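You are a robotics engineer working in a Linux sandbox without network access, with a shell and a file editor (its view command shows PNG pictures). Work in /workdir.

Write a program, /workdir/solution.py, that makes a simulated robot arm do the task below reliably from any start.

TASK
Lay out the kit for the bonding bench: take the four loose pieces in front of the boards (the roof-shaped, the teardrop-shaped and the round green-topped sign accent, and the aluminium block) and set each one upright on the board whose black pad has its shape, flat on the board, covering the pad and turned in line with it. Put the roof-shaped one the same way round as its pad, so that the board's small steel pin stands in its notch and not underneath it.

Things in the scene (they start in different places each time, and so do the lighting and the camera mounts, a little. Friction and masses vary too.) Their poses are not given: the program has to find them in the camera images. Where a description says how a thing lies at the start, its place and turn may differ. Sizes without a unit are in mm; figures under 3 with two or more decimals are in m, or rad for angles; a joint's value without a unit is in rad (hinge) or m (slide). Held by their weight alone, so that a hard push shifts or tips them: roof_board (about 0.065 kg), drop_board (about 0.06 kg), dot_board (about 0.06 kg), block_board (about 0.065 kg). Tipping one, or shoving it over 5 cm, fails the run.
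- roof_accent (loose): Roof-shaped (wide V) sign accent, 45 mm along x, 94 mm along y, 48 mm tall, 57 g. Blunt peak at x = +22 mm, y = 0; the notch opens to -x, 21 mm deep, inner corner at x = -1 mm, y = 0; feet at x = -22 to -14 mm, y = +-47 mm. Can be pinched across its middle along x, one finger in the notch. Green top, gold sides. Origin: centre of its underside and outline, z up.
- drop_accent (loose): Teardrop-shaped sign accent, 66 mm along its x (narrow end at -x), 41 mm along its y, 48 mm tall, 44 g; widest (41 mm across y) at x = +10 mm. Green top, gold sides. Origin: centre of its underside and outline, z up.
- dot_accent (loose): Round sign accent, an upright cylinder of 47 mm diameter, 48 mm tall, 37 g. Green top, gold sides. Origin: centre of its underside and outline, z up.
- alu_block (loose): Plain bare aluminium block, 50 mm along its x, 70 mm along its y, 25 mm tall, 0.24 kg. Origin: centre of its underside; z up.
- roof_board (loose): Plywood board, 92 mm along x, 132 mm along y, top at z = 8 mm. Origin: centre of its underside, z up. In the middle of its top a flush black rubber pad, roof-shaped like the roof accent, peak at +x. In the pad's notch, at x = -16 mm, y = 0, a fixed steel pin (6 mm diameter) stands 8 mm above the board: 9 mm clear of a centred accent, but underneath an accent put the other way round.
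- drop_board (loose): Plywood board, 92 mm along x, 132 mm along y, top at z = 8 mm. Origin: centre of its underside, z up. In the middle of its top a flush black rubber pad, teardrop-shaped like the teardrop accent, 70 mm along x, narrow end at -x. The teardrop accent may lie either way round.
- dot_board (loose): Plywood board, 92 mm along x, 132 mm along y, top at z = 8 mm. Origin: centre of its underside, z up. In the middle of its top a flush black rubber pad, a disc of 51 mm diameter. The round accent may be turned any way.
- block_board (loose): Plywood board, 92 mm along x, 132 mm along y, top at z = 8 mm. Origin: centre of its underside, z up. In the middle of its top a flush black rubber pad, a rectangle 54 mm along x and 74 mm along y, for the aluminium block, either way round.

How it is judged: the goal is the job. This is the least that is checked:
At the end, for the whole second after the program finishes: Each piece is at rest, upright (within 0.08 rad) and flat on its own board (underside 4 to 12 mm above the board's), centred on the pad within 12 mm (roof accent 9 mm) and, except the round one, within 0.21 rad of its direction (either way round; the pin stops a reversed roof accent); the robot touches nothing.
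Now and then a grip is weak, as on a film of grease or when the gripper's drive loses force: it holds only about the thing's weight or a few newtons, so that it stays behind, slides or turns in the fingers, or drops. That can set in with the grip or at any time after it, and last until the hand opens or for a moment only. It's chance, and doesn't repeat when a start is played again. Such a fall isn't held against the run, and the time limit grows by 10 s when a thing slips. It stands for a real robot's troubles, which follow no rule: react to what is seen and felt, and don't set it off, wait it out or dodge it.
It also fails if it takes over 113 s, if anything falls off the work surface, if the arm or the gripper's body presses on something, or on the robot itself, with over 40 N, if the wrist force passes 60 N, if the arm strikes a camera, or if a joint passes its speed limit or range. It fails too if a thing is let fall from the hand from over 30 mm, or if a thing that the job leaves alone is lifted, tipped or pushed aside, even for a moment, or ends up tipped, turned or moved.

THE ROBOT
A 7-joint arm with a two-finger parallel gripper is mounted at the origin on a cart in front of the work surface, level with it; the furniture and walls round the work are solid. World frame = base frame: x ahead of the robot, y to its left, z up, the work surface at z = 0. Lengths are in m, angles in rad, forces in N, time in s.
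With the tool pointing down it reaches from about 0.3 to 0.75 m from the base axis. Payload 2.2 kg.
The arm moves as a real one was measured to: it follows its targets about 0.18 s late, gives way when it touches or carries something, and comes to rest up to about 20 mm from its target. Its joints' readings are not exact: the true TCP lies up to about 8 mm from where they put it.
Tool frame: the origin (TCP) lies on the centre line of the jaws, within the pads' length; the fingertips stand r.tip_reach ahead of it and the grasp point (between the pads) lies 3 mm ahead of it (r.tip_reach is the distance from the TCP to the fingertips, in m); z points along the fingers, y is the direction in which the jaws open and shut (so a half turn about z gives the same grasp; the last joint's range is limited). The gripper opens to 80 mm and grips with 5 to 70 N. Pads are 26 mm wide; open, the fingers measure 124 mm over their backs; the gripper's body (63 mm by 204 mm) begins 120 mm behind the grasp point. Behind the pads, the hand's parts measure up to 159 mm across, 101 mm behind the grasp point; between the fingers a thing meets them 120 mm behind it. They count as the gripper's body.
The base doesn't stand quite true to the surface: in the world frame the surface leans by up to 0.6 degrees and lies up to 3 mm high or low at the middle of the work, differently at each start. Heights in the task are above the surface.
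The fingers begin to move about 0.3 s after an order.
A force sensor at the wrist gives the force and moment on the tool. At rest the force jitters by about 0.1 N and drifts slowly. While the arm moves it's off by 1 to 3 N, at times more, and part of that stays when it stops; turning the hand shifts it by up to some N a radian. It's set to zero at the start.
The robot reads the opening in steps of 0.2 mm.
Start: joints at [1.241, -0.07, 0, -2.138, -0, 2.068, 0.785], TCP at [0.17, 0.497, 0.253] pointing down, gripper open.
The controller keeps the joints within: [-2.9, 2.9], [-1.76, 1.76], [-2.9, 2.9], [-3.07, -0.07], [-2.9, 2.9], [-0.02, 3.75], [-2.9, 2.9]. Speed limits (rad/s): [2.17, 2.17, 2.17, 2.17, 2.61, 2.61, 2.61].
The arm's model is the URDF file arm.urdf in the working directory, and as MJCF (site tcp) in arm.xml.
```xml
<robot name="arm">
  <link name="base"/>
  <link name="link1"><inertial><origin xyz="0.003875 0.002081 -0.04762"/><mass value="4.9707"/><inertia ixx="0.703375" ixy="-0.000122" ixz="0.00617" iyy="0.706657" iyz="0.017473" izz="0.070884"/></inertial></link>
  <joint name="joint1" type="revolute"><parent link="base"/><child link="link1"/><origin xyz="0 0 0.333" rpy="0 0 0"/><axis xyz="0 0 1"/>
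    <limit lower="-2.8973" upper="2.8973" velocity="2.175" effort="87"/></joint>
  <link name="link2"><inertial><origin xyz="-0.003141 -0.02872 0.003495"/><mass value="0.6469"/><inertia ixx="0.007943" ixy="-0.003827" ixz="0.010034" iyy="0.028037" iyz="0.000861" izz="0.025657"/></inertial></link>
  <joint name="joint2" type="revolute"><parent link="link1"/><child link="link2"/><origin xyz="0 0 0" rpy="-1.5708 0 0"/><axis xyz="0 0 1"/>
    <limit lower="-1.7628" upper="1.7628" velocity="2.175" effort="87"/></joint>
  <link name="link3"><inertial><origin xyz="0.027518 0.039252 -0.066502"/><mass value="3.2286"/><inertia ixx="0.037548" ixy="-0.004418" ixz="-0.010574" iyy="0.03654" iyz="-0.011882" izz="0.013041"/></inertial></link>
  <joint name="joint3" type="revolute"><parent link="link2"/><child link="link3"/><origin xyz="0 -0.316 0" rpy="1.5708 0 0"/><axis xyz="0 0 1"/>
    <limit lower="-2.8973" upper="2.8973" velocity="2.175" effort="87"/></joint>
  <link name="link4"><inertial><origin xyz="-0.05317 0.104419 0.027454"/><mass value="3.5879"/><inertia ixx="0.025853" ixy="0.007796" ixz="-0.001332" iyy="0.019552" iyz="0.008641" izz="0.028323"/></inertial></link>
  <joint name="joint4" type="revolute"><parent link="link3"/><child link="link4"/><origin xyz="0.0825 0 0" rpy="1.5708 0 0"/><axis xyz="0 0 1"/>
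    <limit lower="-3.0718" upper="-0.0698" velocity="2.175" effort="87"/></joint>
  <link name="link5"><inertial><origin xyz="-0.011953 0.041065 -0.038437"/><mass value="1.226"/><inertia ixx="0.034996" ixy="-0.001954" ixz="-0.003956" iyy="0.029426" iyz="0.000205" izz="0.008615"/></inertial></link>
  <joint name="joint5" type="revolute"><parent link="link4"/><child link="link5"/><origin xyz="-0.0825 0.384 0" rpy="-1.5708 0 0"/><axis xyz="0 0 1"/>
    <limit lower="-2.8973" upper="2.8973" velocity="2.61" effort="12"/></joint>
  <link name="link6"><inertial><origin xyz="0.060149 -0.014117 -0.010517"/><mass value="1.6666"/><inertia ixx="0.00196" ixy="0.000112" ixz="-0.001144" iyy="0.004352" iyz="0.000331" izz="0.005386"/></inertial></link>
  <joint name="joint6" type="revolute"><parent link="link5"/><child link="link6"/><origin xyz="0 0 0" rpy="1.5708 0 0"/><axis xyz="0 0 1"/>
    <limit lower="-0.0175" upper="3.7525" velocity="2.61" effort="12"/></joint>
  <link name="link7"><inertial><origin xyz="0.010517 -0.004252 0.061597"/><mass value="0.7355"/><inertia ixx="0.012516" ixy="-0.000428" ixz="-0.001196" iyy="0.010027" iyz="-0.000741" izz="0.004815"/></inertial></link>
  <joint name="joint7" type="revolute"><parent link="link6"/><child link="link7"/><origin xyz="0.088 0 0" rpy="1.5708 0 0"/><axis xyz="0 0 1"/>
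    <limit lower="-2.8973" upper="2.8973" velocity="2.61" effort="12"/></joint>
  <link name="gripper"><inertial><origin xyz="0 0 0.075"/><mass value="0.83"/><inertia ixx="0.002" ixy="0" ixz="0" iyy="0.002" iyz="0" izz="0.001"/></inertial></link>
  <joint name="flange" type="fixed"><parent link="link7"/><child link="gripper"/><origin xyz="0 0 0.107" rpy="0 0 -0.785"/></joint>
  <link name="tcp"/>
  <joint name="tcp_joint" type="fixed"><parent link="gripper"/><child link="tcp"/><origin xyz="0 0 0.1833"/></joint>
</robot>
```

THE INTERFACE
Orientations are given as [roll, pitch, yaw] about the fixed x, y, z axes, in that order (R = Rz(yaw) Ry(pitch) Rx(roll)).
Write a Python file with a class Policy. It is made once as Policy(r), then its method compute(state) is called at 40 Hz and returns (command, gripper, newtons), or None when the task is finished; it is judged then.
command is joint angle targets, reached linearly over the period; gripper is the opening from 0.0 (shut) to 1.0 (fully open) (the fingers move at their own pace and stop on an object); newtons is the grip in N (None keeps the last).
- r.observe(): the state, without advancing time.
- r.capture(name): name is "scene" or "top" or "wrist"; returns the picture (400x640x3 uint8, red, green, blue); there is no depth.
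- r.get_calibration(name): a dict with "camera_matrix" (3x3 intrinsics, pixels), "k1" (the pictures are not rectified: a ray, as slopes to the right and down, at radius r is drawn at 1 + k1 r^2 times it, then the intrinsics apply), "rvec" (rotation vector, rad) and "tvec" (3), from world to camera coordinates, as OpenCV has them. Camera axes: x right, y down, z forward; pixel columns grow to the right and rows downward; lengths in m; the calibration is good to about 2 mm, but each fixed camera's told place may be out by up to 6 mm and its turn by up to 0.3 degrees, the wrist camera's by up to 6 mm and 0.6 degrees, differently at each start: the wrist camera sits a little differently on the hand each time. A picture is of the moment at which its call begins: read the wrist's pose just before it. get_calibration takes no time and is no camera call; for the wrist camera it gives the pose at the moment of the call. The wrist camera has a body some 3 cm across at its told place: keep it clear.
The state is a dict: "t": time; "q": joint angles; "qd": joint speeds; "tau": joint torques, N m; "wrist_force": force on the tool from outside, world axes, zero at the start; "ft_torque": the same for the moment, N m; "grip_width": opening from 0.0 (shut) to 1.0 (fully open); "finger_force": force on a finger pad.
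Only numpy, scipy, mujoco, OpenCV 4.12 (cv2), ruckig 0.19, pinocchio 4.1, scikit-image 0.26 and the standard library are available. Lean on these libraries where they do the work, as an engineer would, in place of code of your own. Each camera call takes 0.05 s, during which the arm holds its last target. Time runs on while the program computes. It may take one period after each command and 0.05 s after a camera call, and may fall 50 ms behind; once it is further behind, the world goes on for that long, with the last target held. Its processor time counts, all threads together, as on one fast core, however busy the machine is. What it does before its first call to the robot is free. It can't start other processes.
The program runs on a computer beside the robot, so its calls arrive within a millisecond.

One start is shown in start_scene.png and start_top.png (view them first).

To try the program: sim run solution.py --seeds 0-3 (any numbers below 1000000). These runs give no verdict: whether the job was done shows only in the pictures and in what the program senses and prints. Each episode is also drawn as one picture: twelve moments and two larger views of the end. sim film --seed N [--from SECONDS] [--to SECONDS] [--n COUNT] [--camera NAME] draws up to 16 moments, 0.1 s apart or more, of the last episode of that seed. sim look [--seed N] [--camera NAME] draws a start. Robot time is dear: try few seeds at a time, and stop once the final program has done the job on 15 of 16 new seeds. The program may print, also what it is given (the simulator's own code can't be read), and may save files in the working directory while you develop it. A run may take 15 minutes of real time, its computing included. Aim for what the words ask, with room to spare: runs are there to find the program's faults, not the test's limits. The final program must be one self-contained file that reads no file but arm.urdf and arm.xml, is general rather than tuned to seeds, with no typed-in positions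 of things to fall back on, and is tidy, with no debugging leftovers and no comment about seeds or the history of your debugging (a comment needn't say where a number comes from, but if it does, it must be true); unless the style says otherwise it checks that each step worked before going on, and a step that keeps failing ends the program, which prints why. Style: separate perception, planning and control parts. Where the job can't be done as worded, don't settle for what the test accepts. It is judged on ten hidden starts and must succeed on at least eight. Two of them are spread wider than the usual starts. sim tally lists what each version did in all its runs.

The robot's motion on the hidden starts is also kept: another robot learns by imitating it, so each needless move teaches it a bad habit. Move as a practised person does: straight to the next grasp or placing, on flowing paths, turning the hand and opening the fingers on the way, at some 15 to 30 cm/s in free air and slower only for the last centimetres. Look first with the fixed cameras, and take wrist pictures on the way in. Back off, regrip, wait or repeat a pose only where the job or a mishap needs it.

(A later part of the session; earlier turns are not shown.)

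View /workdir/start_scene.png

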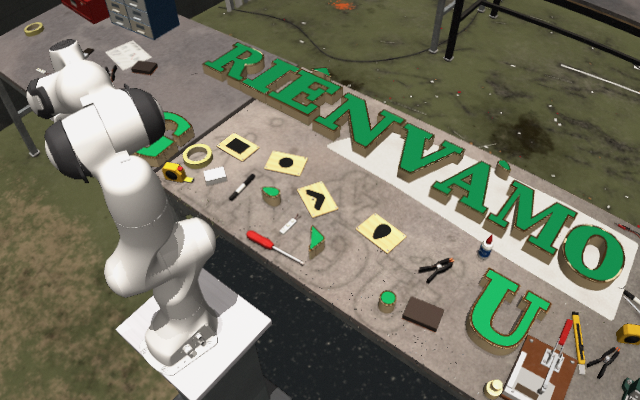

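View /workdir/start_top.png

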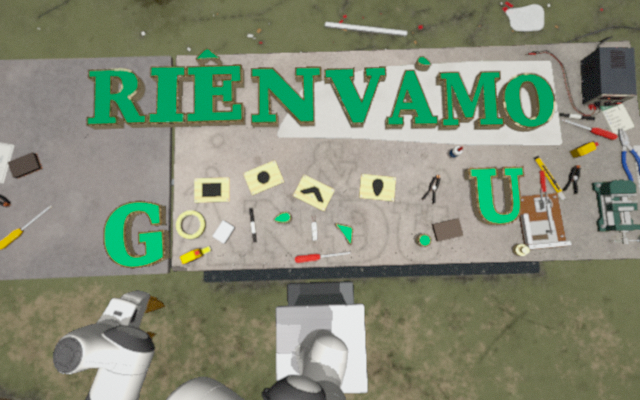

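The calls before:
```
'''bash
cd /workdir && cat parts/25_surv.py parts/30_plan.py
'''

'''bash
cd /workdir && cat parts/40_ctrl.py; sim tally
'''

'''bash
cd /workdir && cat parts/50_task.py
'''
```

```text

# Freedoms for fit_outline.
ON_SURFACE = (0.02, 0.02, 1e-6, 1e-6, 1e-6, 0.3)
STANDING = (0.02, 0.02, 2 * MM, 1e-6, 1e-6, 0.3)
FALLEN = (0.02, 0.02, 0.01, 0.15, 0.15, 0.3)
LYING = (4 * MM, 0.02, 0.02, 0.25, 0.03, 0.12)
HELD_FAST = (3 * MM, 3 * MM, 1.5 * MM, 1e-6, 1e-6, 0.1)
SLIPPED = (0.015, 3 * MM, 0.01, 1e-6, 0.15, 0.2)
MOUNT = (3.5 * MM,) * 3 + (0.006,) * 3


def all_turns(symmetry, step=np.pi / 12):
    return np.arange(0, 2 * np.pi / symmetry - 1e-6, step) if symmetry else np.zeros(1)


def refined(view, outline, match):
    """A match fitted to the picture, as (merit, pose)."""
    score, pose = match
    fit = fit_outline(view, outline, pose, ON_SURFACE, reaches=(2, 2))
    return (score + fit.agreement) / 2, fit.pose


def allot(candidates, spacing, what):
    """The best set of poses, one from each kind's (merit, pose) candidates, no two in one place."""
    def apart(choice):
        return all(np.linalg.norm(a[:2, 3] - b[:2, 3]) > spacing for (_, a), (_, b) in combinations(choice, 2))

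    shortlists = [sorted(c, key=lambda c: -c[0])[:4] for c in candidates]
    for choice in sorted(product(*shortlists), key=lambda choice: -sum(merit for merit, _ in choice)):
        if apart(choice) and min(merit for merit, _ in choice) > 0.6:
            return [pose for _, pose in choice]
    raise Failure(f"the top camera does not show all the {what}")


def find_pieces(view):
    plans = {height: Overhead(view, WORK_AREA, height, 4 * MM) for height in {kind.height for kind in KINDS}}
    candidates = [[refined(view, kind.top, match)
                   for match in plans[kind.height].match(kind.top, all_turns(kind.symmetry), 3)]
                  for kind in KINDS]
    return allot(candidates, 0.04, "pieces")


def find_boards(view):
    """Find plywood rectangles, then try each pad on each of them."""
    blank = Outline(rim(BOARD, BOARD_TOP, WOOD))
    places = [fit_outline(view, blank, pose, ON_SURFACE, reaches=(3, 2)).pose for _, pose in
              Overhead(view, WORK_AREA, BOARD_TOP, 4 * MM).match(blank, all_turns(2), len(KINDS) + 2)]
    candidates = [[refined(view, kind.board, match_near(view, kind.board, place, 3 * MM,
                                                        yaw_of(place) + np.array([0, np.pi])))
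                   for place in places] for kind in KINDS]
    return allot(candidates, 0.07, "boards")


def find_clutter(view, jobs):
    """Points (x, y, assumed height) on the tools that lie about.

    They differ from the bench in hue, or are lighter than it, or darker than a shadow.
    The yellow tape measure, the blue-labelled bottle and the green letters stand tall.
    """
    for job in jobs:
        view.hide(prism(job.kind, job.piece.pose), 3)
        view.hide(apply(job.board.pose, at_height(BOARD, BOARD_TOP / 2)), 2)
    plan = Overhead(view, WORK_AREA, 10 * MM, 4 * MM)
    rows, columns = plan.shown.shape
    bench = np.median(plan.colour[rows // 5:-rows // 5, columns // 5:-columns // 5], (0, 1))
    pads = view.project(np.array([[apply(job.board.pose, np.array([10 * MM, 0, BOARD_TOP])) for job in jobs]]))
    black = np.median(log_colour(view.sample(pads)) - bench)
    red, green, blue = np.moveaxis(plan.colour - bench, -1, 0)
    darkness = (red + green + blue) / 3 / black
    tool = ((np.hypot(red - green, green - blue) > 0.12) | (darkness < -0.2) | (darkness > 0.65)
            | ((darkness > 0.35) & (red - blue > 0.09)))
    tool = remove_small_objects(tool & plan.shown, max_size=7)
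    tall = cv2.dilate(np.uint8(tool & ((green - blue > 0.9) | (blue - red > 0.5))), np.ones((7, 7)))
    return np.c_[plan.origin + np.argwhere(tool) * plan.cell, np.where(tall[tool], TALL_TOOL, FLAT_TOOL)]


def survey(robot):
    """The jobs and the clutter, from one picture of the top camera."""
    view = View(robot.capture("top"), robot.get_calibration("top"))
    jobs = [Job(kind, Item(kind.top, piece), Item(kind.board, board))
            for kind, piece, board in zip(KINDS, find_pieces(view), find_boards(view))]
    return jobs, find_clutter(view, jobs)


BLANK = np.zeros((400, 640, 1), np.uint8)


class WristEye:
    """The wrist camera.  Where it really sits is learnt from the fingers in its pictures."""

    def __init__(self, robot, tcp):
        self.robot, self.tip = robot, robot.tip_reach
        self.told = np.linalg.inv(tcp) @ told_pose(robot.get_calibration("wrist"))
        self.finger_error = np.eye(4)  # where the told pose of the camera makes the fingers appear
        self.calibrations = 0

    def capture(self, tcp, width, empty):
        view = View(self.robot.capture("wrist"), self.robot.get_calibration("wrist"), self.told)
        if empty and self.calibrations < 3:
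            self.calibrate(view, width)
        return self.mount(view, tcp, width)

    def would_see(self, item, tcp, width, screen=None):
        """The share of an item that a picture would show now, past the fingers and a held piece."""
        view = self.mount(View(BLANK, self.robot.get_calibration("wrist")), tcp, width)
        if screen is not None:
            view.hide(screen)
        return view.share_shown(item)

    def mount(self, view, tcp, width):
        """Put a view's camera where it really is, and mask the fingers."""
        view.tcp, view.camera = tcp, tcp @ np.linalg.inv(self.finger_error) @ self.told
        behind = np.array([0, 0.045, 0.075, 0.125])
        for side in (-1, 1):
            view.hide(apply(tcp, np.array(
                [(x, side * (width / 2 + out), self.tip - b) for b in behind
                 for x in (-PAD_HALF_WIDTH, PAD_HALF_WIDTH) for out in (0, finger_thickness(b))])))
        view.hide(apply(tcp, at_height(rectangle(63, 204), 3 * MM - 0.12)))
        return view

    def calibrate(self, view, width):
        """Fit the tip, the inner edge and the back of each finger."""
        across, back = np.linspace(-10, 10, 12) * MM, np.linspace(4, 44, 20) * MM
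        parts = []
        for side in (-1, 1):
            y = side * width / 2
            for points, normal in (([(x, y, self.tip) for x in across], (0, -side, 0)),
                                   ([(-PAD_HALF_WIDTH, y, self.tip - 1.5 * b) for b in back], (0, -side, 0)),
                                   ([(PAD_HALF_WIDTH, y + side * finger_thickness(b), self.tip - b)
                                     for b in back], (1, 0, 0))):
                points = np.array(points)
                parts.append((points, np.gradient(points, axis=0), np.tile(normal, (len(points), 1)), FINGER))
        fit = fit_outline(view, Outline(*parts), self.finger_error, MOUNT, pivot=self.told[:3, 3],
                          reaches=(3, 2) if self.calibrations else (16, 10, 5, 3, 2))
        if fit.good:
            self.finger_error = fit.pose
            self.calibrations += 1


def axes_of_lying(normal):
    """Down, sideways and along the axis of a piece whose top faces `normal`."""
    along = normal * (1, 1, 0) / np.hypot(*normal[:2])
    return np.c_[(0, 0, -1), np.cross(along, (0, 0, -1)), along]


def fit_lying(view, outline, pose):
    return fit_outline(view, outline, pose, LYING, axes_of_lying(pose[:3, 2]), reaches=(12, 7, 4, 3, 2))


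def sight(view, item):
    """Update an item from a wrist picture; say whether it was there."""
    if view.share_shown(item) < 0.25:
        return False
    fit = None
    if item.lying:
        fit = fit_lying(view, item.outline, item.pose)
    elif item.sighted:
        fit = fit_outline(view, item.outline, item.pose, STANDING)
    if not item.lying and not (fit and fit.good):
        yaws = yaw_of(item.pose) + np.array([0, -0.12, 0.12, -0.24, 0.24, np.pi, np.pi - 0.12, np.pi + 0.12])
        _, start = match_near(view, item.outline, item.pose, 25 * MM, yaws)
        fit = fit_outline(view, item.outline, start, STANDING)
    if fit.good:
        item.pose, item.sighted = fit.pose, True
    return fit.good


def sight_held(view, kind, held):
    """The pose in the hand of a piece that was last at `held`, or None if it is not there.

    The piece is taken to have stayed put unless a slide or a swing fits the picture better.
    """
    axes = view.tcp[:3, :3] @ turn((0, np.arctan2(held[0, 2], held[2, 2]), 0))  # jaws and piece's axis

    def fit(start, freedom, reaches):
        return fit_outline(view, kind.top, view.tcp @ start, freedom, axes, reaches=reaches)

    best = fit(held, HELD_FAST, (4, 2))
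    if best.agreement < 0.9:
        slips = [(0, 0), (0.012, 0), (0.024, 0), (0.004, 0.35), (0.004, -0.35)]
        other = max((fit(rigid((0, 0, slide), turn((0, swing, 0))) @ held, SLIPPED, (9, 4, 2))
                     for slide, swing in slips), key=lambda f: f.agreement * (f.seen > 0.3))
        if other.agreement > max(best.agreement + 0.15, 0.85):
            best = other
    return np.linalg.inv(view.tcp) @ best.pose if best.agreement > 0.45 else None


def find_standing(view, kind, around):
    """The pose of a piece that stands, or leans on something, near a point; else None."""
    fits = []
    for lift in (0, 15 * MM):
        _, start = match_near(view, kind.top, rigid(around + (0, 0, lift)), 0.15, all_turns(kind.symmetry))
        level = fit_outline(view, kind.top, start, STANDING)
        leaning = fit_outline(view, kind.top, start, FALLEN, reaches=(6, 4, 3, 2))
        fits.append(leaning if leaning.agreement > level.agreement + 0.1 else level)
    best = max(fits, key=lambda fit: fit.agreement * (fit.seen > 0.5))
    return best.pose if best.seen > 0.5 and best.agreement > 0.8 and tilt_of(best.pose) < 0.7 else None


def find_lying(view, kind, around):
    """The pose of a piece that lies on its side near a point with its green face in view; else None."""
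    green = (log_colour(view.image) @ np.float32(GREEN.mix) > 0.4) & (view.hidden == 0)
    _, _, stats, centroids = cv2.connectedComponentsWithStats(np.uint8(green))
    camera, fits = view.camera[:3, 3], []
    for area, pixel in zip(stats[1:, cv2.CC_STAT_AREA], centroids[1:]):
        ray = view.camera[:3, :3] @ np.linalg.solve(view.matrix, [*pixel, 1])
        for pinch in kind.toppled if 60 < area < 2000 else ():
            roll = turn((0, 0, -pinch.yaw))
            rest = (kind.footprint @ roll[0, :2]).max()  # height of its axis
            face = camera + ray * (around[2] + rest - camera[2]) / ray[2]
            if np.linalg.norm(face - around) > 0.3:
                continue
            for heading in np.linspace(-1.2, 1.2, 7):
                rotation = axes_of_lying(turn((0, 0, heading)) @ -ray) @ roll
                fits.append(fit_lying(view, kind.top, rigid(face - kind.height * rotation[:, 2], rotation)))
    fits = [fit for fit in fits if fit.seen > 0.65 and fit.agreement > 0.85]
    return min(fits, key=lambda fit: fit.misfit).pose if fits else None


# ------------------------------------------------------------------ planning

YAW_RANGE = (-2.04, 3.61)  # of the hand, from the bearing of the TCP; set by the last joint


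@dataclass
class Move:
    """How one piece is taken to its board, or stood up if it has toppled."""
    job: Job
    pinch: Pinch
    pick: np.ndarray  # hand poses
    place: np.ndarray
    penalty: float  # in seconds

    @property
    def righting(self):
        return self.pinch in self.job.kind.toppled


def reachable_yaw(position, yaw):
    bearing = np.arctan2(position[1], position[0])
    return bearing + np.clip(yaw - bearing, *YAW_RANGE)


def misturn(job, pose, ways):
    """How far a piece at `pose` must be turned to lie in one of `ways` ways on its pad."""
    return wrap(yaw_of(job.board.pose) - yaw_of(pose), 2 * np.pi / ways) if ways else 0.0


def travel_time(start, end):
    way = np.abs(end - start)
    turning = way[..., 3] / Arm.TURN_SPEED
    return np.maximum(np.hypot(way[..., 0], way[..., 1]) / Arm.SPEED, turning) + 0.25 * turning


def seat(job):
    """The pose of a piece that stands on its pad."""
    return job.board.pose @ rigid((0, 0, BOARD_TOP))


def is_seated(job, tolerance=5 * MM):
    error = job.piece.position - seat(job)[:3, 3]
    return (np.hypot(*error[:2]) < tolerance and abs(error[2]) < 8 * MM and tilt_of(job.piece.pose) < 0.08
            and abs(misturn(job, job.piece.pose, job.kind.ways)) < 0.08)


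def search_poses(around, yaw):
    """Hand poses from which the wrist camera sees a place clear of the fingers: from above, then four sides."""
    quarter = np.pi / 2 * np.sign(np.arctan2(around[1], around[0]) + np.mean(YAW_RANGE) - yaw)
    for turned, ahead, aside in ((0, 0.04, 0), (0, 0.09, 0.18), (quarter, 0.09, 0.18),
                                 (0, 0.09, -0.18), (quarter, 0.09, -0.18)):
        position = around - turn((0, 0, yaw + turned)) @ (ahead, aside, 0)
        radius = np.hypot(*position[:2])
        position[:2] *= np.clip(radius, 0.31, 0.73) / radius
        yield np.r_[position, reachable_yaw(position, yaw + turned), 0.0]


class Planner:
    def __init__(self, jobs, clutter, tip, can_lean):
        self.jobs, self.clutter, self.tip, self.can_lean = jobs, clutter, tip, can_lean

    # Obstacles are points (x, y, height).

    def fixtures(self):
        boards = [apply(upright((*job.board.position[:2], 0), yaw_of(job.board.pose)), job.kind.board.points)
                  for job in self.jobs]
        return np.vstack([self.clutter, *boards])

    @staticmethod
    def piece_points(job, placed):
        rims = [rim(job.kind.footprint, z, None, 5 * MM)[0] for z in (0, job.kind.height)]
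        return apply(seat(job) if placed else job.piece.pose, np.vstack(rims)) - (0, 0, job.board.position[2])

    def tallest(self, start, end, radius, ignored=None, least=FLAT_TOOL):
        """The height of the tallest obstacle within `radius` of a straight way."""
        points = np.vstack([self.fixtures(), *(self.piece_points(job, job.done)
                                               for job in self.jobs if job is not ignored)])
        way, offsets = end[:2] - start[:2], points[:, :2] - start[:2]
        along = np.clip(offsets @ way / max(way @ way, 1e-9), 0, 1)
        near = np.linalg.norm(offsets - along[:, None] * way, axis=1) < radius
        return points[near, 2].max(initial=least)

    @staticmethod
    def clearance(points, hand, opening, tip_height):
        """The least level distance from the open fingers to obstacles that reach up to them."""
        points = points[points[:, 2] > tip_height - 4 * MM]
        x, y = np.abs((points[:, :2] - hand[:2]) @ turn((0, 0, hand[3]))[:2, :2]).T
        beside, behind = x - PAD_HALF_WIDTH, y - opening / 2 - finger_thickness(points[:, 2] - tip_height)
        outside = np.hypot(np.maximum(beside, 0), np.maximum(behind, 0))
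        return np.where(outside > 0, outside, np.maximum(beside, behind)).min(initial=1.0)

    def crowding(self, points, hand, pinch, tip_height):
        """A penalty in seconds for fingers that come close to obstacles."""
        room = self.clearance(points, hand, pinch.opening, tip_height)
        return (max(10 * MM - room, 0) / (3 * MM)) ** 2 + max(1 - room / (30 * MM), 0)

    def pinch_pose(self, kind, pinch, pose, near):
        """The hand pose, turned about like `near`, that pinches a piece at `pose`."""
        yaw, pitch = near[3:]
        if pinch in kind.toppled:
            yaw += wrap(np.arctan2(pose[1, 2], pose[0, 2]) - yaw, np.pi)
            return np.r_[apply(pose, np.array([*pinch.centre, 0.72 * kind.height])), yaw, pitch]
        if kind.symmetry:
            yaw += wrap(yaw_of(pose) + pinch.yaw - yaw, np.pi)
        position = apply(pose, np.array([*pinch.centre, kind.tip_height + self.tip]))
        return np.r_[position, reachable_yaw(position, yaw), 0.0]

    @staticmethod
    def pose_in_hand(move, tcp):
        """Where a piece is once the jaws have centred and squared it."""
        held = np.linalg.inv(tcp) @ move.job.piece.pose
        across = turn((0, 0, move.pinch.yaw))[:, 1] if move.job.kind.symmetry else held[1, :3] * (1, 1, 0)
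        across = held[:3, :3] @ across / np.linalg.norm(across)
        squaring = turn(np.cross(across, (0, np.sign(across[1]), 0)))
        held = rigid(rotation=squaring) @ held
        held[1, 3] -= apply(held, np.array([*move.pinch.centre, 0]))[1]
        return held

    @staticmethod
    def place_pose(job, held, near_yaw):
        """The hand pose, turned about `near_yaw`, that sets a piece held at `held` on its pad."""
        pitch = np.arctan2(-held[0, 2], -held[2, 2])
        pitch = np.clip(pitch, -0.6, 0.6) if abs(pitch) > 0.04 else 0.0
        yaw = near_yaw + misturn(job, hand_frame((0, 0, 0, near_yaw, pitch)) @ held, job.kind.ways)
        yaw = reachable_yaw(job.board.position, yaw)
        offset = (hand_frame((0, 0, 0, yaw, pitch)) @ held)[:3, 3]
        return np.r_[seat(job)[:3, 3] - offset, yaw, pitch]

    def moves(self, job):
        """Every way to move a piece that the last joint allows.

        A turn that falls a little short is a last resort: a second grasp has to finish it.
        """
        kind = job.kind
        step = 2 * np.pi / kind.ways if kind.ways else np.pi / 3
        for pinch, half_turns in product(kind.pinches, (-1, 0, 1, 2)):
            yaw = wrap(yaw_of(job.piece.pose) + pinch.yaw, np.pi) + half_turns * np.pi
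            if abs(reachable_yaw(job.piece.position, yaw) - yaw) > 1e-6:
                continue
            pick = self.pinch_pose(kind, pinch, job.piece.pose, (0, 0, 0, yaw, 0))
            held = np.linalg.inv(hand_frame(pick)) @ job.piece.pose
            for extra in (-step, 0, step):
                place = self.place_pose(job, held, yaw + extra)
                laid = hand_frame(place) @ held
                short = abs(misturn(job, laid, kind.ways))
                reversed_ = abs(misturn(job, laid, kind.symmetry)) > np.pi / 2
                if short < 0.35:
                    penalty = pinch.penalty + 3 * reversed_ + 8 * (short > 0.03) + 10 * short
                    yield Move(job, pinch, pick, place, penalty)

    def clear_spot(self, job):
        """The nearest bare place on the bench, at a comfortable reach, for standing a piece up."""
        here = job.piece.position[:2]
        spots = here + np.mgrid[-12:13, -12:13].reshape(2, -1).T * 0.02
        others = [self.piece_points(other, other.done) for other in self.jobs if other is not job]
        room, _ = KDTree(np.vstack([self.fixtures(), *others])[:, :2]).query(spots)
        radius = np.linalg.norm(spots, axis=1)
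        awkward = (np.abs(radius - 0.5) > 0.08) | (spots[:, 0] < 0.38)
        return spots[np.argmin(np.linalg.norm(spots - here, axis=1) + 10 * np.maximum(0.075 - room, 0) + awkward)]

    def righting_moves(self, job):
        """Ways to take a toppled piece with the hand leaning one way and stand it up leaning the other."""
        kind, pose = job.kind, job.piece.pose
        if self.tallest(job.piece.position, job.piece.position + 0.2 * pose[:3, 2], 0.04, job) >= TALL_TOOL:
            return  # the hand would come down on something
        pinch = min(kind.toppled, key=lambda p: pose[2, :2] @ (np.cos(p.yaw), np.sin(p.yaw)))
        facing, spot = np.arctan2(pose[1, 2], pose[0, 2]), self.clear_spot(job)
        middle = np.arctan2(pose[1, 3], pose[0, 3]) + np.mean(YAW_RANGE)
        for rank, (way, lean) in enumerate(np.radians([(0, 45), (0, 30), (0, 15), (180, -45)])):
            pick = self.pinch_pose(kind, pinch, pose, (0, 0, 0, middle + wrap(facing + way - middle), lean))
            if not self.can_lean(pick):
                continue
            for across in (-1.5, -0.9, 0.9, 1.5, 2.1):
                back = max(lean - np.sign(lean) * np.pi / 2, -np.pi / 3)  # it rocks upright from 15 degrees
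                place = np.r_[spot, 0.72 * kind.height, np.arctan2(spot[1], spot[0]) + across, back]
                if self.can_lean(place):
                    yield Move(job, pinch, pick, place, 3 * rank)

    def costed_moves(self, job):
        """The moves, their own costs, and for each other piece their costs (before, after) it is placed."""
        moves = list(self.righting_moves(job) if job.piece.lying else self.moves(job))
        if not moves:
            raise Failure(f"the arm cannot reach round the {job.kind.name} the way it lies")

        def crowdings(points):
            total = np.zeros(len(moves))
            for end, lift, item in (("pick", 0, job.piece), ("place", BOARD_TOP, job.board)):
                near = points[np.linalg.norm(points[:, :2] - item.position[:2], axis=1) < 0.1]
                if len(near):
                    total += [self.crowding(near, getattr(move, end), move.pinch, job.kind.tip_height + lift)
                              for move in moves]
            return total

        own = crowdings(self.fixtures()) + [travel_time(m.pick, m.place) + m.penalty for m in moves]
        others = {other: [crowdings(self.piece_points(other, placed)) for placed in (False, True)]
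                  for other in self.jobs if other is not job}
        return moves, own, others

    def next_move(self, hand):
        """The first move of the quickest uncrowded way to do all the open jobs."""
        options = {job: self.costed_moves(job) for job in self.jobs if not job.done}
        picks = {job: np.array([m.pick for m in moves]) for job, (moves, _, _) in options.items()}
        places = {job: np.array([m.place for m in moves]) for job, (moves, _, _) in options.items()}

        @cache
        def to_finish(job, left):
            """The cost of each move of `job` together with the best way to do the jobs `left` after it."""
            _, own, others = options[job]
            cost = own + sum(costs[other not in left] for other, costs in others.items())
            if left:
                cost = cost + np.min([(travel_time(places[job][:, None], picks[after][None])
                                       + to_finish(after, left - {after})).min(1) for after in left], 0)
            return cost

        totals = {job: travel_time(hand, picks[job]) + to_finish(job, frozenset(options) - {job})
                  for job in options}
        first = min(totals, key=lambda job: totals[job].min())
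        return options[first][0][totals[first].argmin()]
```

```text

# ------------------------------------------------------------------- control

class Kinematics:
    def __init__(self):
        self.model = mujoco.MjModel.from_xml_path("arm.xml")
        self.data = mujoco.MjData(self.model)
        self.limits = (self.model.jnt_range + (0.03, -0.03)).T

    def forward(self, q):
        self.data.qpos[:] = q
        mujoco.mj_kinematics(self.model, self.data)
        mujoco.mj_comPos(self.model, self.data)
        return rigid(self.data.site_xpos[0], self.data.site_xmat[0].reshape(3, 3))

    def jacobian(self, behind=0.0):
        """Of a point `behind` the TCP, at the joints last given to forward()."""
        point = self.data.site_xpos[0] - behind * self.data.site_xmat[0][2::3]
        jacobian = np.zeros((6, 7))
        mujoco.mj_jac(self.model, self.data, jacobian[:3], jacobian[3:], point, self.model.site_bodyid[0])
        return jacobian

    def inertia_times(self, acceleration):
        """At the joints last given to forward()."""
        mujoco.mj_makeM(self.model, self.data)
        torque = np.zeros(7)
        mujoco.mj_mulM(self.model, self.data, torque, acceleration)
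        return torque

    def inverse(self, hand, q, swivel, steps=3):
        """Joints near `q` for a hand pose; the third is at `swivel`, or free if that is None."""
        goal = hand_frame(hand)
        for _ in range(steps):
            tcp = self.forward(q)
            error = np.r_[goal[:3, 3] - tcp[:3, 3], Rotation.from_matrix(goal[:3, :3] @ tcp[:3, :3].T).as_rotvec()]
            rows = self.jacobian()
            if swivel is not None:
                rows, error = np.vstack([rows, np.eye(7)[2]]), np.r_[error, swivel - q[2]]
            q = q + np.clip(rows.T @ np.linalg.solve(rows @ rows.T + 1e-6 * np.eye(len(rows)), error), -0.4, 0.4)
        return np.clip(q, *self.limits)

    def can_lean(self, hand):
        """Whether the hand can lean over above a pose and come down to it, within ranges and speeds."""
        above = hand + (0, 0, 0.08, 0, 0)
        erect = above * (1, 1, 1, 1, 0)
        bearing = np.arctan2(hand[1], hand[0])
        q = self.inverse(erect, np.array([bearing, 0.3, 0, -2.2, 0, 2.5, np.pi / 4 + bearing - hand[3]]), 0.0, 10)
        low, high = self.limits + ((0.05,), (-0.05,))
        high[3] = -0.8  # the elbow stays bent
        for pose in np.vstack([np.linspace(erect, above, 13), np.linspace(above, hand, 9)]):
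            previous, q = q, self.inverse(pose, q, None, 2)
            if np.abs(q - previous).max() > 0.27 * abs(hand[4]) or (q < low).any() or (q > high).any():
                return False
        return True


class Glide:
    """Jerk-limited motion of some coordinates towards a goal that may change on the way."""

    def __init__(self, start):
        self.goal = np.array(start, float)
        self.path, self.began, self.ends = None, 0.0, 0.0
        self.drift = 0 * self.goal  # the velocity with which it passes the goal and goes on

    def at(self, time):
        if time >= self.ends:
            return self.goal + self.drift * (time - self.ends), self.drift, 0 * self.drift
        return tuple(map(np.array, self.path.at_time(max(time - self.began, 0.0))))

    def head_for(self, goal, time, speed, acceleration, jerk, drift=0.0):
        size = len(self.goal)
        request = ruckig.InputParameter(size)
        request.current_position, request.current_velocity, request.current_acceleration = self.at(time)
        self.drift = np.full(size, drift)
        request.target_position, request.target_velocity = goal, self.drift
        request.max_velocity, request.max_acceleration, request.max_jerk = speed, acceleration, jerk
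        request.synchronization = ruckig.Synchronization.Phase
        self.path = ruckig.Trajectory(size)
        ruckig.Ruckig(size).calculate(request, self.path)
        self.goal, self.began, self.ends = np.array(goal, float), time, time + self.path.duration


class Arm:
    """Makes the compliant arm follow a level glide (x, y, yaw, pitch) and a vertical one.

    The arm acts as springs and dampers, at the joints and at the flange, driven by late
    targets and held back by friction.  Each target is shifted by the stretch that the
    motion needs, and feedback on the joint readings takes out the rest.
    """
    JOINT_SPRING = np.diag([40., 30, 50, 25, 35, 25, 10])
    JOINT_DAMPER = np.diag([4., 6, 5, 5, 3, 2, 1])
    FLANGE_SPRING = np.diag([400., 400, 400, 15, 15, 15])
    FLANGE_DAMPER = np.diag([37., 37, 37, 2, 2, 2])
    FRICTION = np.array([0.7, 1.1, 0.7, 0.9, 0.3, 0.5, 0.45])
    FLANGE = 0.1833  # behind the TCP
    LEAD = 0.06 + PERIOD  # from an order to its full effect on the springs
    GAIN, INTEGRAL_GAIN, RATE_GAIN = 0.7, 3.5, 0.06
    SPEED, TURN_SPEED, LEAN_SPEED, CREEP = 0.28, 1.35, 0.5, 0.025
    STEEP = 0.3  # a lean for which the elbow has to swivel

    def __init__(self, state):
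        self.kinematics = Kinematics()
        self.q = np.array(state["q"])
        self.sense(state)
        yaw = self.q[0] + wrap(yaw_of(self.tcp) - self.q[0])
        self.level = Glide([*self.tcp[:2, 3], yaw, 0.0])
        self.vertical = Glide(self.tcp[2:3, 3])
        self.history = deque([(self.time, np.r_[self.q, np.zeros(7)])], 12)
        self.bias = np.zeros(7)  # learnt torque: payload, model error, friction
        self.yielding = False  # in contact, where feedback would only build up force
        self.opening, self.grip = MAX_OPENING, 25.0

    def sense(self, state):
        self.state, self.time = state, state["t"]
        self.tcp = self.kinematics.forward(state["q"])
        self.width = state["grip_width"] * MAX_OPENING

    def reference(self, time):
        x, y, yaw, pitch = self.level.at(time)[0]
        return np.array([x, y, self.vertical.at(time)[0][0], yaw, pitch])

    @property
    def horizon(self):
        """The earliest time at which the motion can still be changed."""
        return self.time + self.LEAD - PERIOD

    @property
    def goal(self):
        return np.insert(self.level.goal, 2, self.vertical.goal)

    @property
    def distance_left(self):
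        return np.linalg.norm(self.level.goal[:2] - self.tcp[:2, 3])

    def time_left(self, glide=None):
        return (glide.ends if glide else max(self.level.ends, self.vertical.ends)) - self.time

    def travel(self, hand):
        """Head for the level part of a hand pose."""
        goal = np.delete(hand, 2)
        here, velocity, _ = self.level.at(self.horizon)
        way = np.abs(goal - here)[:2]
        share = np.maximum(way / max(np.linalg.norm(way), 1e-9), 0.2)
        limit = np.maximum(np.r_[self.SPEED * share, self.TURN_SPEED, self.LEAN_SPEED], np.abs(velocity))
        acceleration, jerk = np.array([0.8, 0.8, 4, 2.5]), np.array([4, 4, 20, 12])
        if self.time_left(self.level) < 0.75 and np.linalg.norm(velocity[:2]) > 0.05:
            acceleration, jerk = 1.4 * acceleration, 1.6 * jerk  # a late change must not overshoot
        self.level.head_for(goal, self.horizon, limit, acceleration, jerk)

    def go_to_height(self, z, speed=0.22, acceleration=0.8):
        climb = abs(self.vertical.at(self.horizon)[1][0])
        self.vertical.head_for([z], self.horizon, [max(speed, climb)], [acceleration], [6 * acceleration])

    def lower_past(self, z):
        """Come down to `z` and creep on from there until told otherwise."""
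        here, climb, _ = self.vertical.at(self.horizon)
        z = min(z, here[0] - 2 * MM - max(-climb[0], 0) * 0.2)
        self.vertical.head_for([z], self.horizon, [0.15], [0.5], [3.0], -self.CREEP)

    def halt(self):
        """Brake smoothly."""
        here, velocity, _ = self.level.at(self.horizon)
        self.level.head_for(here + 0.14 * velocity, self.horizon,
                            [0.4, 0.4, 2, 1], [1.6, 1.6, 8, 5], [16, 16, 80, 50])
        z, climb, _ = self.vertical.at(self.horizon)
        self.go_to_height(z[0] + 0.12 * climb[0], acceleration=2.0)

    def command(self, pause=0.0):
        """The next order; `pause` is how long it is going to be held for a picture."""
        when = self.time + self.LEAD + pause / 2
        leaning = max(abs(self.reference(when)[4]), abs(self.goal[4])) > self.STEEP
        swivel = None if leaning else self.q[2] - np.clip(self.q[2], -0.3 * PERIOD, 0.3 * PERIOD)
        before, q, after = (self.kinematics.inverse(self.reference(when + step), self.q, swivel, 2)
                            for step in (-PERIOD, 0, PERIOD))
        velocity, acceleration = (after - before) / (2 * PERIOD), (after - 2 * q + before) / PERIOD ** 2
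        self.q = q
        self.history.append((when, np.r_[q, velocity]))
        times, planned = zip(*self.history)
        due = np.array([np.interp(self.time, times, column) for column in np.transpose(planned)])
        error, rate_error = due[:7] - self.state["q"], due[7:] - self.state["qd"]

        self.kinematics.forward(q)
        jacobian = self.kinematics.jacobian(self.FLANGE)
        spring = self.JOINT_SPRING + jacobian.T @ self.FLANGE_SPRING @ jacobian
        damper = self.JOINT_DAMPER + jacobian.T @ self.FLANGE_DAMPER @ jacobian
        if not self.yielding:
            self.bias = np.clip(self.bias + self.INTEGRAL_GAIN * PERIOD * spring @ error, -6, 6)
        torque = (damper @ velocity + self.kinematics.inertia_times(acceleration)
                  + self.FRICTION * np.tanh(velocity / 0.015) + self.bias)
        feedback = np.clip(self.GAIN * error + self.RATE_GAIN * rate_error, -0.04, 0.04)
        target = q + np.linalg.solve(spring, torque) + feedback
        return np.clip(target, *self.kinematics.limits), self.opening / MAX_OPENING, self.grip

version 1, dev/probe0.py: 2 runs, on seeds 1-2; peak wrist force 0 N, highest fall 0 mm, largest shift of a thing to be left alone 0 mm
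version 2, dev/probe1.py: 1 runs, on seeds 1; peak wrist force 9 N, highest fall 0 mm, largest shift of a thing to be left alone 0 mm
version 3, dev/traced.py: 1 runs, on seeds 1; peak wrist force 5 N, highest fall 0 mm, largest shift of a thing to be left alone 0 mm
version 4, dev/traced.py: 6 runs, on seeds 2-7; peak wrist force 8 N, highest fall 23 mm, largest shift of a thing to be left alone 0 mm
version 5, dev/traced.py: 4 runs, on seeds 5,7,102,111; peak wrist force 6 N, highest fall 0 mm, largest shift of a thing to be left alone 0 mm
version 6, dev/faults.py: 3 runs, on seeds 10-12; peak wrist force 4 N, highest fall 61 mm, largest shift of a thing to be left alone 0 mm
version 7, dev/faults.py: 3 runs, on seeds 10-12; peak wrist force 5 N, highest fall 75 mm, largest shift of a thing to be left alone 0 mm
The program as it stands hasn't run.
```

```text

# ---------------------------------------------------------------------- task

class Mishap(Exception):
    """A step did not work; the piece has to be taken again."""


@dataclass
class Hold:
    """A piece in the fingers."""
    job: Job
    pose: np.ndarray  # in the hand
    width: float
    felt_at: np.ndarray  # where the hand was heading when a finger last pressed on it
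    first_pose: np.ndarray = None
    looked: float = 0.0  # when its last picture was taken
    weakened: bool = False  # the finger force has dipped since then

    def depth(self, *pitches):
        """How far it reaches below the TCP, at most, while the hand leans through some pitches."""
        return max(-prism(self.job.kind, hand_frame((0, 0, 0, 0, pitch)) @ self.pose)[:, 2].min()
                   for pitch in np.linspace(pitches[0], pitches[-1], 5))

    @property
    def slide(self):
        top = self.job.kind.top.centre
        return np.linalg.norm(apply(self.pose, top) - apply(self.first_pose, top))


class Policy:
    """Each step is a generator, and each `yield` lets one control period pass."""
    MAX_TRIES = 6
    MARGIN = 15 * MM  # over obstacles
    HAND_RADIUS = 75 * MM  # of the open fingers, as far up as obstacles reach
    VIEW_HEIGHT = 42 * MM  # of the fingertips over a piece for its last picture
    SEARCH_HEIGHT = 0.17
    FINGER_DELAY = 0.3
    LEAST_GRIP = 0.05  # a finger force that shows that something is there
    TOUCH_FORCE, BUMP_FORCE = 2.5, 6.0  # when creeping, and when moving faster

    def __init__(self, r):
        self.robot, self.tip = r, r.tip_reach
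        self.arm = Arm(r.observe())
        self.eye = WristEye(r, self.arm.tcp)
        self.jobs = self.planner = self.hold = None
        self.script = self.run()

    def compute(self, state):
        self.arm.sense(state)
        try:
            pause = next(self.script)
        except StopIteration:
            return None
        self.arm.sense(self.robot.observe())
        return self.arm.command(pause or 0.0)

    def run(self):
        try:
            self.jobs, clutter = survey(self.robot)
            self.planner = Planner(self.jobs, clutter, self.tip, self.arm.kinematics.can_lean)
            move = self.plan()
            while move:
                move = yield from self.attempt(move)
        except Failure as failure:
            print(f"Giving up: {failure}.")
            self.arm.halt()
        yield from self.settle()

    def attempt(self, move):
        """Try to put one piece on its pad; return the move to make next."""
        job = move.job
        job.tries += 1
        try:
            yield from self.approach(move)
            yield from self.grip(move)
            yield from self.lift(move)
            if move.righting:
                yield from self.stand_up(move)
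                return self.plan()
            yield from self.carry(move)
            yield from self.place(move)
            return (yield from self.release(move))
        except Mishap as mishap:
            print(f"{self.arm.time:.1f} s: the {job.kind.name} {mishap}.")
        yield from self.recover(move)
        if not job.done and job.tries >= self.MAX_TRIES:
            raise Failure(f"the {job.kind.name} is not on its pad after {job.tries} tries")
        move = self.plan()
        if move is None:
            self.arm.go_to_height(max(self.leaving_height(job, None), self.arm.goal[2]))
        return move

    def plan(self):
        move = None if all(job.done for job in self.jobs) else self.planner.next_move(self.arm.goal)
        self.arm.sense(self.robot.observe())
        return move

    # What is felt and seen.

    @property
    def items(self):
        return [item for job in self.jobs for item in (job.piece, job.board)]

    @property
    def surface(self):
        """The height of the bench as the joint readings have it."""
        boards = [job.board.position[2] for job in self.jobs if job.board.sighted]
        pieces = [job.piece.position[2] for job in self.jobs if job.piece.sighted]
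        return np.median(boards or pieces or [0.0])

    @property
    def upward_force(self):
        return self.arm.state["wrist_force"][2]

    def until(self, condition, timeout=8.0):
        """Let the motion run until a condition holds, feeling the grip meanwhile."""
        deadline = self.arm.time + timeout
        while not condition() and self.arm.time < deadline:
            yield
            if self.hold:
                self.feel_grip()

    def feel_grip(self):
        arm, hold = self.arm, self.hold
        force = arm.state["finger_force"]
        if arm.width < hold.width - 9 * MM:
            raise Mishap("slipped out of the fingers")
        if force > self.LEAST_GRIP:
            hold.felt_at = arm.reference(arm.time + 0.22)[:2]
        hold.weakened |= force < 0.5 * arm.grip

    def settle(self):
        yield from self.until(lambda: self.arm.time_left() < 0)

    def look(self):
        yield CAPTURE_TIME
        self.arm.sense(self.robot.observe())
        view = self.eye.capture(self.arm.tcp, self.arm.width, self.hold is None)
        self.arm.sense(self.robot.observe())
        return view

    def in_view(self, item):
        """Whether the goal is near and the wrist camera has a fair view of the item."""
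        arm, hold = self.arm, self.hold
        if arm.distance_left > 0.16 or arm.time_left(arm.level) > 1.1:
            return False
        screen = hold and prism(hold.job.kind, arm.tcp @ hold.pose)
        return (arm.time_left(arm.level) < 0.5
                or self.eye.would_see(item, arm.tcp, arm.width, screen) > (0.5 if hold else 0.75))

    def sight_job(self, view, job):
        """Update a standing piece and its board; say whether the piece was seen."""
        before, first = job.piece.position.copy(), not any(item.sighted for item in self.items)
        seen = sight(view, job.piece)
        if seen and first:  # the top camera's error is much the same for all that it found
            shift = (job.piece.position - before) * (1, 1, 0)
            self.planner.clutter += shift
            for item in self.items:
                if item is not job.piece:
                    item.pose = rigid(shift) @ item.pose
        view.hide(prism(job.kind, job.piece.pose))
        if seen:
            sight(view, job.board)
        return seen

    def watch_held(self, move):
        """Take a picture of the held piece and its board, and work out anew where to put it."""
        hold, job = self.hold, move.job
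        view = yield from self.look()
        pose = sight_held(view, job.kind, hold.pose)
        if pose is None:
            raise Mishap("is not in the fingers as it should be")
        hold.pose, hold.looked, hold.weakened = pose, self.arm.time, False
        view.hide(prism(job.kind, view.tcp @ pose))
        sight(view, job.board)
        if not move.righting:
            move.place = self.planner.place_pose(job, pose, move.place[3])

    # Heights.

    def over_obstacles(self, goal):
        """The least TCP height for going straight to a goal."""
        radius, depth, carried = self.HAND_RADIUS, self.tip, None
        if self.hold:
            radius, depth, carried = 0.065, self.hold.depth(self.arm.goal[4], goal[4]), self.hold.job
        return self.surface + depth + self.planner.tallest(self.arm.tcp[:3, 3], goal, radius, carried) + self.MARGIN

    def vantage(self, job):
        return prism(job.kind, job.piece.pose)[:, 2].max() + self.VIEW_HEIGHT + self.tip

    def leaving_height(self, job, following):
        if following is None:
            return self.vantage(job)
        return max(self.over_obstacles(following.pick), self.vantage(following.job))

    def set_off(self, goal, height, opening=0.0):
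        """Head for a goal at a height, as soon as the hand is over the nearest obstacles."""
        arm, here = self.arm, self.arm.tcp[:3, 3]
        if max(abs(arm.goal[4]), abs(goal[4])) > Arm.STEEP:  # the wrist can lean steeply only on the spot
            arm.go_to_height(height)
            yield from self.until(lambda: arm.time_left(arm.vertical) < 0.2)
            arm.opening = opening
            for stage in (arm.goal, goal):
                arm.travel(stage * (1, 1, 1, 1, 0))
                yield from self.until(lambda: arm.time_left(arm.level) < 0.25)
            arm.travel(goal)
        elif height > here[2]:
            arm.go_to_height(height)
            near = arm.goal + (goal - arm.goal) * min(1.0, 0.04 / max(np.linalg.norm(goal[:2] - here[:2]), 1e-6))
            clear = min(self.over_obstacles(near), height) - self.MARGIN - 6 * MM
            yield from self.until(lambda: arm.tcp[2, 3] > clear)
            arm.travel(goal)
        else:
            arm.travel(goal)
            arm.go_to_height(height, np.clip((here[2] - height) / max(arm.time_left(arm.level) - 0.7, 0.1), 0.03, 0.2))
        arm.opening = opening

    # The steps for one piece.

    def approach(self, move):
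        """Bring the open fingers round the piece, correcting the aim from pictures on the way in."""
        arm, job, pinch = self.arm, move.job, move.pinch
        vantage = self.vantage(job)

        def aim():
            seen = self.sight_job((yield from self.look()), job)
            move.pick = self.planner.pinch_pose(job.kind, pinch, job.piece.pose, move.pick)
            arm.travel(move.pick)
            return seen

        def descend():
            arm.go_to_height(move.pick[2], 0.18, 0.45)

        off = np.abs(move.pick - arm.goal)
        if job.piece.sighted and np.hypot(*off[:2]) < 8 * MM and off[3:].max() < 0.15:
            arm.travel(move.pick)  # a second grip, with the fingers still round the piece
            arm.opening = pinch.opening
            return

        yield from self.set_off(move.pick, max(self.over_obstacles(move.pick), vantage), pinch.opening)
        yield from self.until(lambda: self.in_view(job.piece))
        if (yield from aim()):
            yield from self.until(lambda: arm.time_left(arm.level) < 0.52)
            descend()
        else:
            arm.go_to_height(vantage)
        yield from self.until(lambda: arm.time_left(arm.level) < 0.25 and arm.tcp[2, 3] < vantage + 5 * MM)
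        if not (yield from aim()):
            raise Mishap("is not where it was last seen")
        if arm.distance_left > 0.7 * pinch.gap + 2 * MM:
            arm.go_to_height(vantage - self.VIEW_HEIGHT + 8 * MM, 0.18, 0.45)
            yield from self.until(lambda: arm.distance_left < 0.5 * pinch.gap, 1.5)

    def grip(self, move):
        arm, job, kind = self.arm, move.job, move.job.kind
        arm.go_to_height(move.pick[2], 0.18, 0.45)
        baseline = self.upward_force
        for lead in (self.FINGER_DELAY + 0.1, 0.0):
            yield from self.until(lambda: arm.time_left() < lead or self.upward_force - baseline > self.BUMP_FORCE)
            if arm.tcp[2, 3] > move.pick[2] + 5 * MM and self.upward_force - baseline > self.BUMP_FORCE:
                arm.opening = move.pinch.opening
                arm.go_to_height(arm.tcp[2, 3] + 20 * MM, acceleration=2.0)
                yield from self.settle()
                raise Mishap("or something beside it stopped the fingers")
            arm.opening, arm.grip = 0.0, kind.grip
        least = move.pinch.width - 11 * MM
        yield from self.until(lambda: arm.state["finger_force"] > 0.6 * kind.grip or arm.width < least, 0.9)
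        if not least < arm.width < move.pinch.width + 5 * MM:
            raise Mishap("was not gripped as planned")
        if arm.state["finger_force"] < 0.6 * kind.grip:
            raise Mishap("is gripped too weakly")
        self.hold = Hold(job, self.planner.pose_in_hand(move, arm.tcp), arm.width, arm.goal[:2])

    def lift(self, move):
        """Start upwards, and compare two pictures to see that the piece comes along."""
        arm, hold = self.arm, self.hold
        start = arm.tcp[2, 3]
        arm.go_to_height(max(self.over_obstacles(move.place), start + 30 * MM))
        yield from self.watch_held(move)
        hold.first_pose = hold.pose
        yield from self.until(lambda: arm.tcp[2, 3] > start + 14 * MM)
        yield from self.watch_held(move)
        if hold.slide > 5 * MM:
            raise Mishap("did not come up with the hand")

    def carry(self, move):
        """Cross to the board, keeping an eye on the piece."""
        arm, hold, job = self.arm, self.hold, move.job

        def picture_due():
            since = arm.time - hold.looked
            return since > 0.7 or (hold.weakened and since > 0.15)

        yield from self.set_off(move.place, max(self.over_obstacles(move.place), move.place[2] + 25 * MM))
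        while True:
            yield from self.until(lambda: picture_due() or self.in_view(job.board))
            arriving = self.in_view(job.board)
            yield from self.watch_held(move)
            if arriving:
                return arm.travel(move.place)
            if self.over_obstacles(move.place) > arm.goal[2] + 3 * MM:
                arm.go_to_height(self.over_obstacles(move.place))
            here, stop = arm.tcp[:3, 3], arm.reference(arm.time + 0.3)
            if hold.slide > 8 * MM and self.planner.tallest(here, stop, 0.07, job, least=0.0) == 0:
                raise Mishap("is sliding in the fingers")

    def place(self, move):
        arm, job = self.arm, move.job
        yield from self.until(lambda: arm.time_left(arm.level) < 0.45)
        if job.board.sighted:
            arm.lower_past(move.place[2] + 5 * MM)
        yield from self.until(lambda: arm.time_left(arm.level) < 0.25)
        yield from self.watch_held(move)
        if not job.board.sighted:
            raise Failure(f"the wrist camera does not show the board for the {job.kind.name}")
        arm.travel(move.place)
        if arm.time_left(arm.level) > 0.55:
            arm.go_to_height(move.place[2] + 18 * MM)
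            yield from self.until(lambda: arm.time_left(arm.level) < 0.3)
        yield from self.touch_down(move.place[2])

    def stand_up(self, move):
        yield from self.set_off(move.place, self.over_obstacles(move.place))
        yield from self.put_down(move)
        yield from self.until_open(move)

    def touch_down(self, expected):
        """Lower the held piece until it is felt to stand, or has had ample way to."""
        arm = self.arm
        baseline = self.upward_force

        def pressing():
            creeping = arm.time_left(arm.vertical) < 0.1
            return self.upward_force - baseline > (self.TOUCH_FORCE if creeping else self.BUMP_FORCE)

        def past():
            return arm.reference(arm.time)[2] < expected - 7 * MM

        while not past():
            arm.lower_past(expected + 5 * MM)
            yield from self.until(lambda: pressing() or past())
            if arm.tcp[2, 3] < expected + 8 * MM:
                break
            arm.go_to_height(arm.tcp[2, 3] - 4 * MM, acceleration=2.0)  # early: does the force last?
            yield from self.settle()
            if self.upward_force - baseline > self.TOUCH_FORCE:
                break
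        arm.yielding = True
        arm.go_to_height(arm.tcp[2, 3] - 1 * MM, acceleration=2.0)

    def let_go(self, move):
        pose = self.arm.tcp @ self.hold.pose
        move.job.piece.pose = upright(pose[:3, 3], yaw_of(pose)) if tilt_of(pose) < 0.6 else pose
        self.hold, self.arm.opening = None, move.pinch.opening
        yield

    def until_open(self, move):
        yield from self.until(lambda: self.arm.width > move.pinch.width + 3 * MM, 1.5)
        self.arm.yielding = False

    def release(self, move):
        """Let go, leave upwards and check the piece on the way; return the next move."""
        arm, job = self.arm, move.job
        yield from self.let_go(move)
        job.done = True
        following = self.plan()
        yield from self.until_open(move)
        arm.go_to_height(self.leaving_height(job, following))
        top = job.piece.position[2] + job.kind.height
        yield from self.until(lambda: arm.tcp[2, 3] - self.tip > top - 12 * MM)
        job.done = self.sight_job((yield from self.look()), job) and is_seated(job)
        if not job.done:
            raise Mishap("is not squarely on its pad")
        return following

    # After a mishap.

    def recover(self, move):
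        """Get the piece to rest, free of the fingers, and find out where it is."""
        arm, job = self.arm, move.job
        arm.halt()
        if self.hold:
            try:
                yield from self.put_down(move)
            except Mishap:
                job.piece.pose, job.piece.sighted = rigid((*self.hold.felt_at, self.surface)), False
                self.hold = None
                arm.halt()
        arm.opening = move.pinch.opening
        if job.piece.sighted:
            yield from self.until_open(move)
            yield from self.settle()
        if not (job.piece.sighted and self.sight_job((yield from self.look()), job)):
            yield from self.search(job)
        job.done = is_seated(job)

    def put_down(self, move):
        if self.arm.state["finger_force"] < self.LEAST_GRIP:
            raise Mishap("slipped out of the fingers")
        yield from self.settle()
        yield from self.touch_down(self.surface + self.hold.depth(self.arm.goal[4]))
        yield from self.let_go(move)

    def search(self, job):
        """Look for a lost piece from above, and from all sides in case it has toppled."""
        arm = self.arm
        around = np.array([*job.piece.position[:2], self.surface])
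        arm.yielding = False
        arm.go_to_height(self.SEARCH_HEIGHT)
        yield from self.until(lambda: arm.tcp[2, 3] > self.SEARCH_HEIGHT - 0.07)
        arm.opening = MAX_OPENING
        for hand in search_poses(around, arm.goal[3]):
            arm.travel(hand)
            yield from self.until(lambda: arm.time_left() < 0.05)
            view = yield from self.look()
            for other in self.jobs:
                if other is not job:
                    self.check_bystander(view, other, around)
            pose = find_standing(view, job.kind, around)
            if pose is None:
                pose = find_lying(view, job.kind, around)
            arm.sense(self.robot.observe())
            if pose is not None:
                job.piece.pose, job.piece.sighted = pose, True
                return
        raise Failure(f"the {job.kind.name} is lost, or lies in a way that the fingers cannot take it")

    def check_bystander(self, view, job, around):
        """See whether a falling piece has moved another one, and mask that one in the view."""
        if np.linalg.norm(job.piece.position - around) < 0.15 and self.sight_job(view, job) and job.done:
            job.done = is_seated(job, 7 * MM)
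        view.hide(prism(job.kind, job.piece.pose))
```

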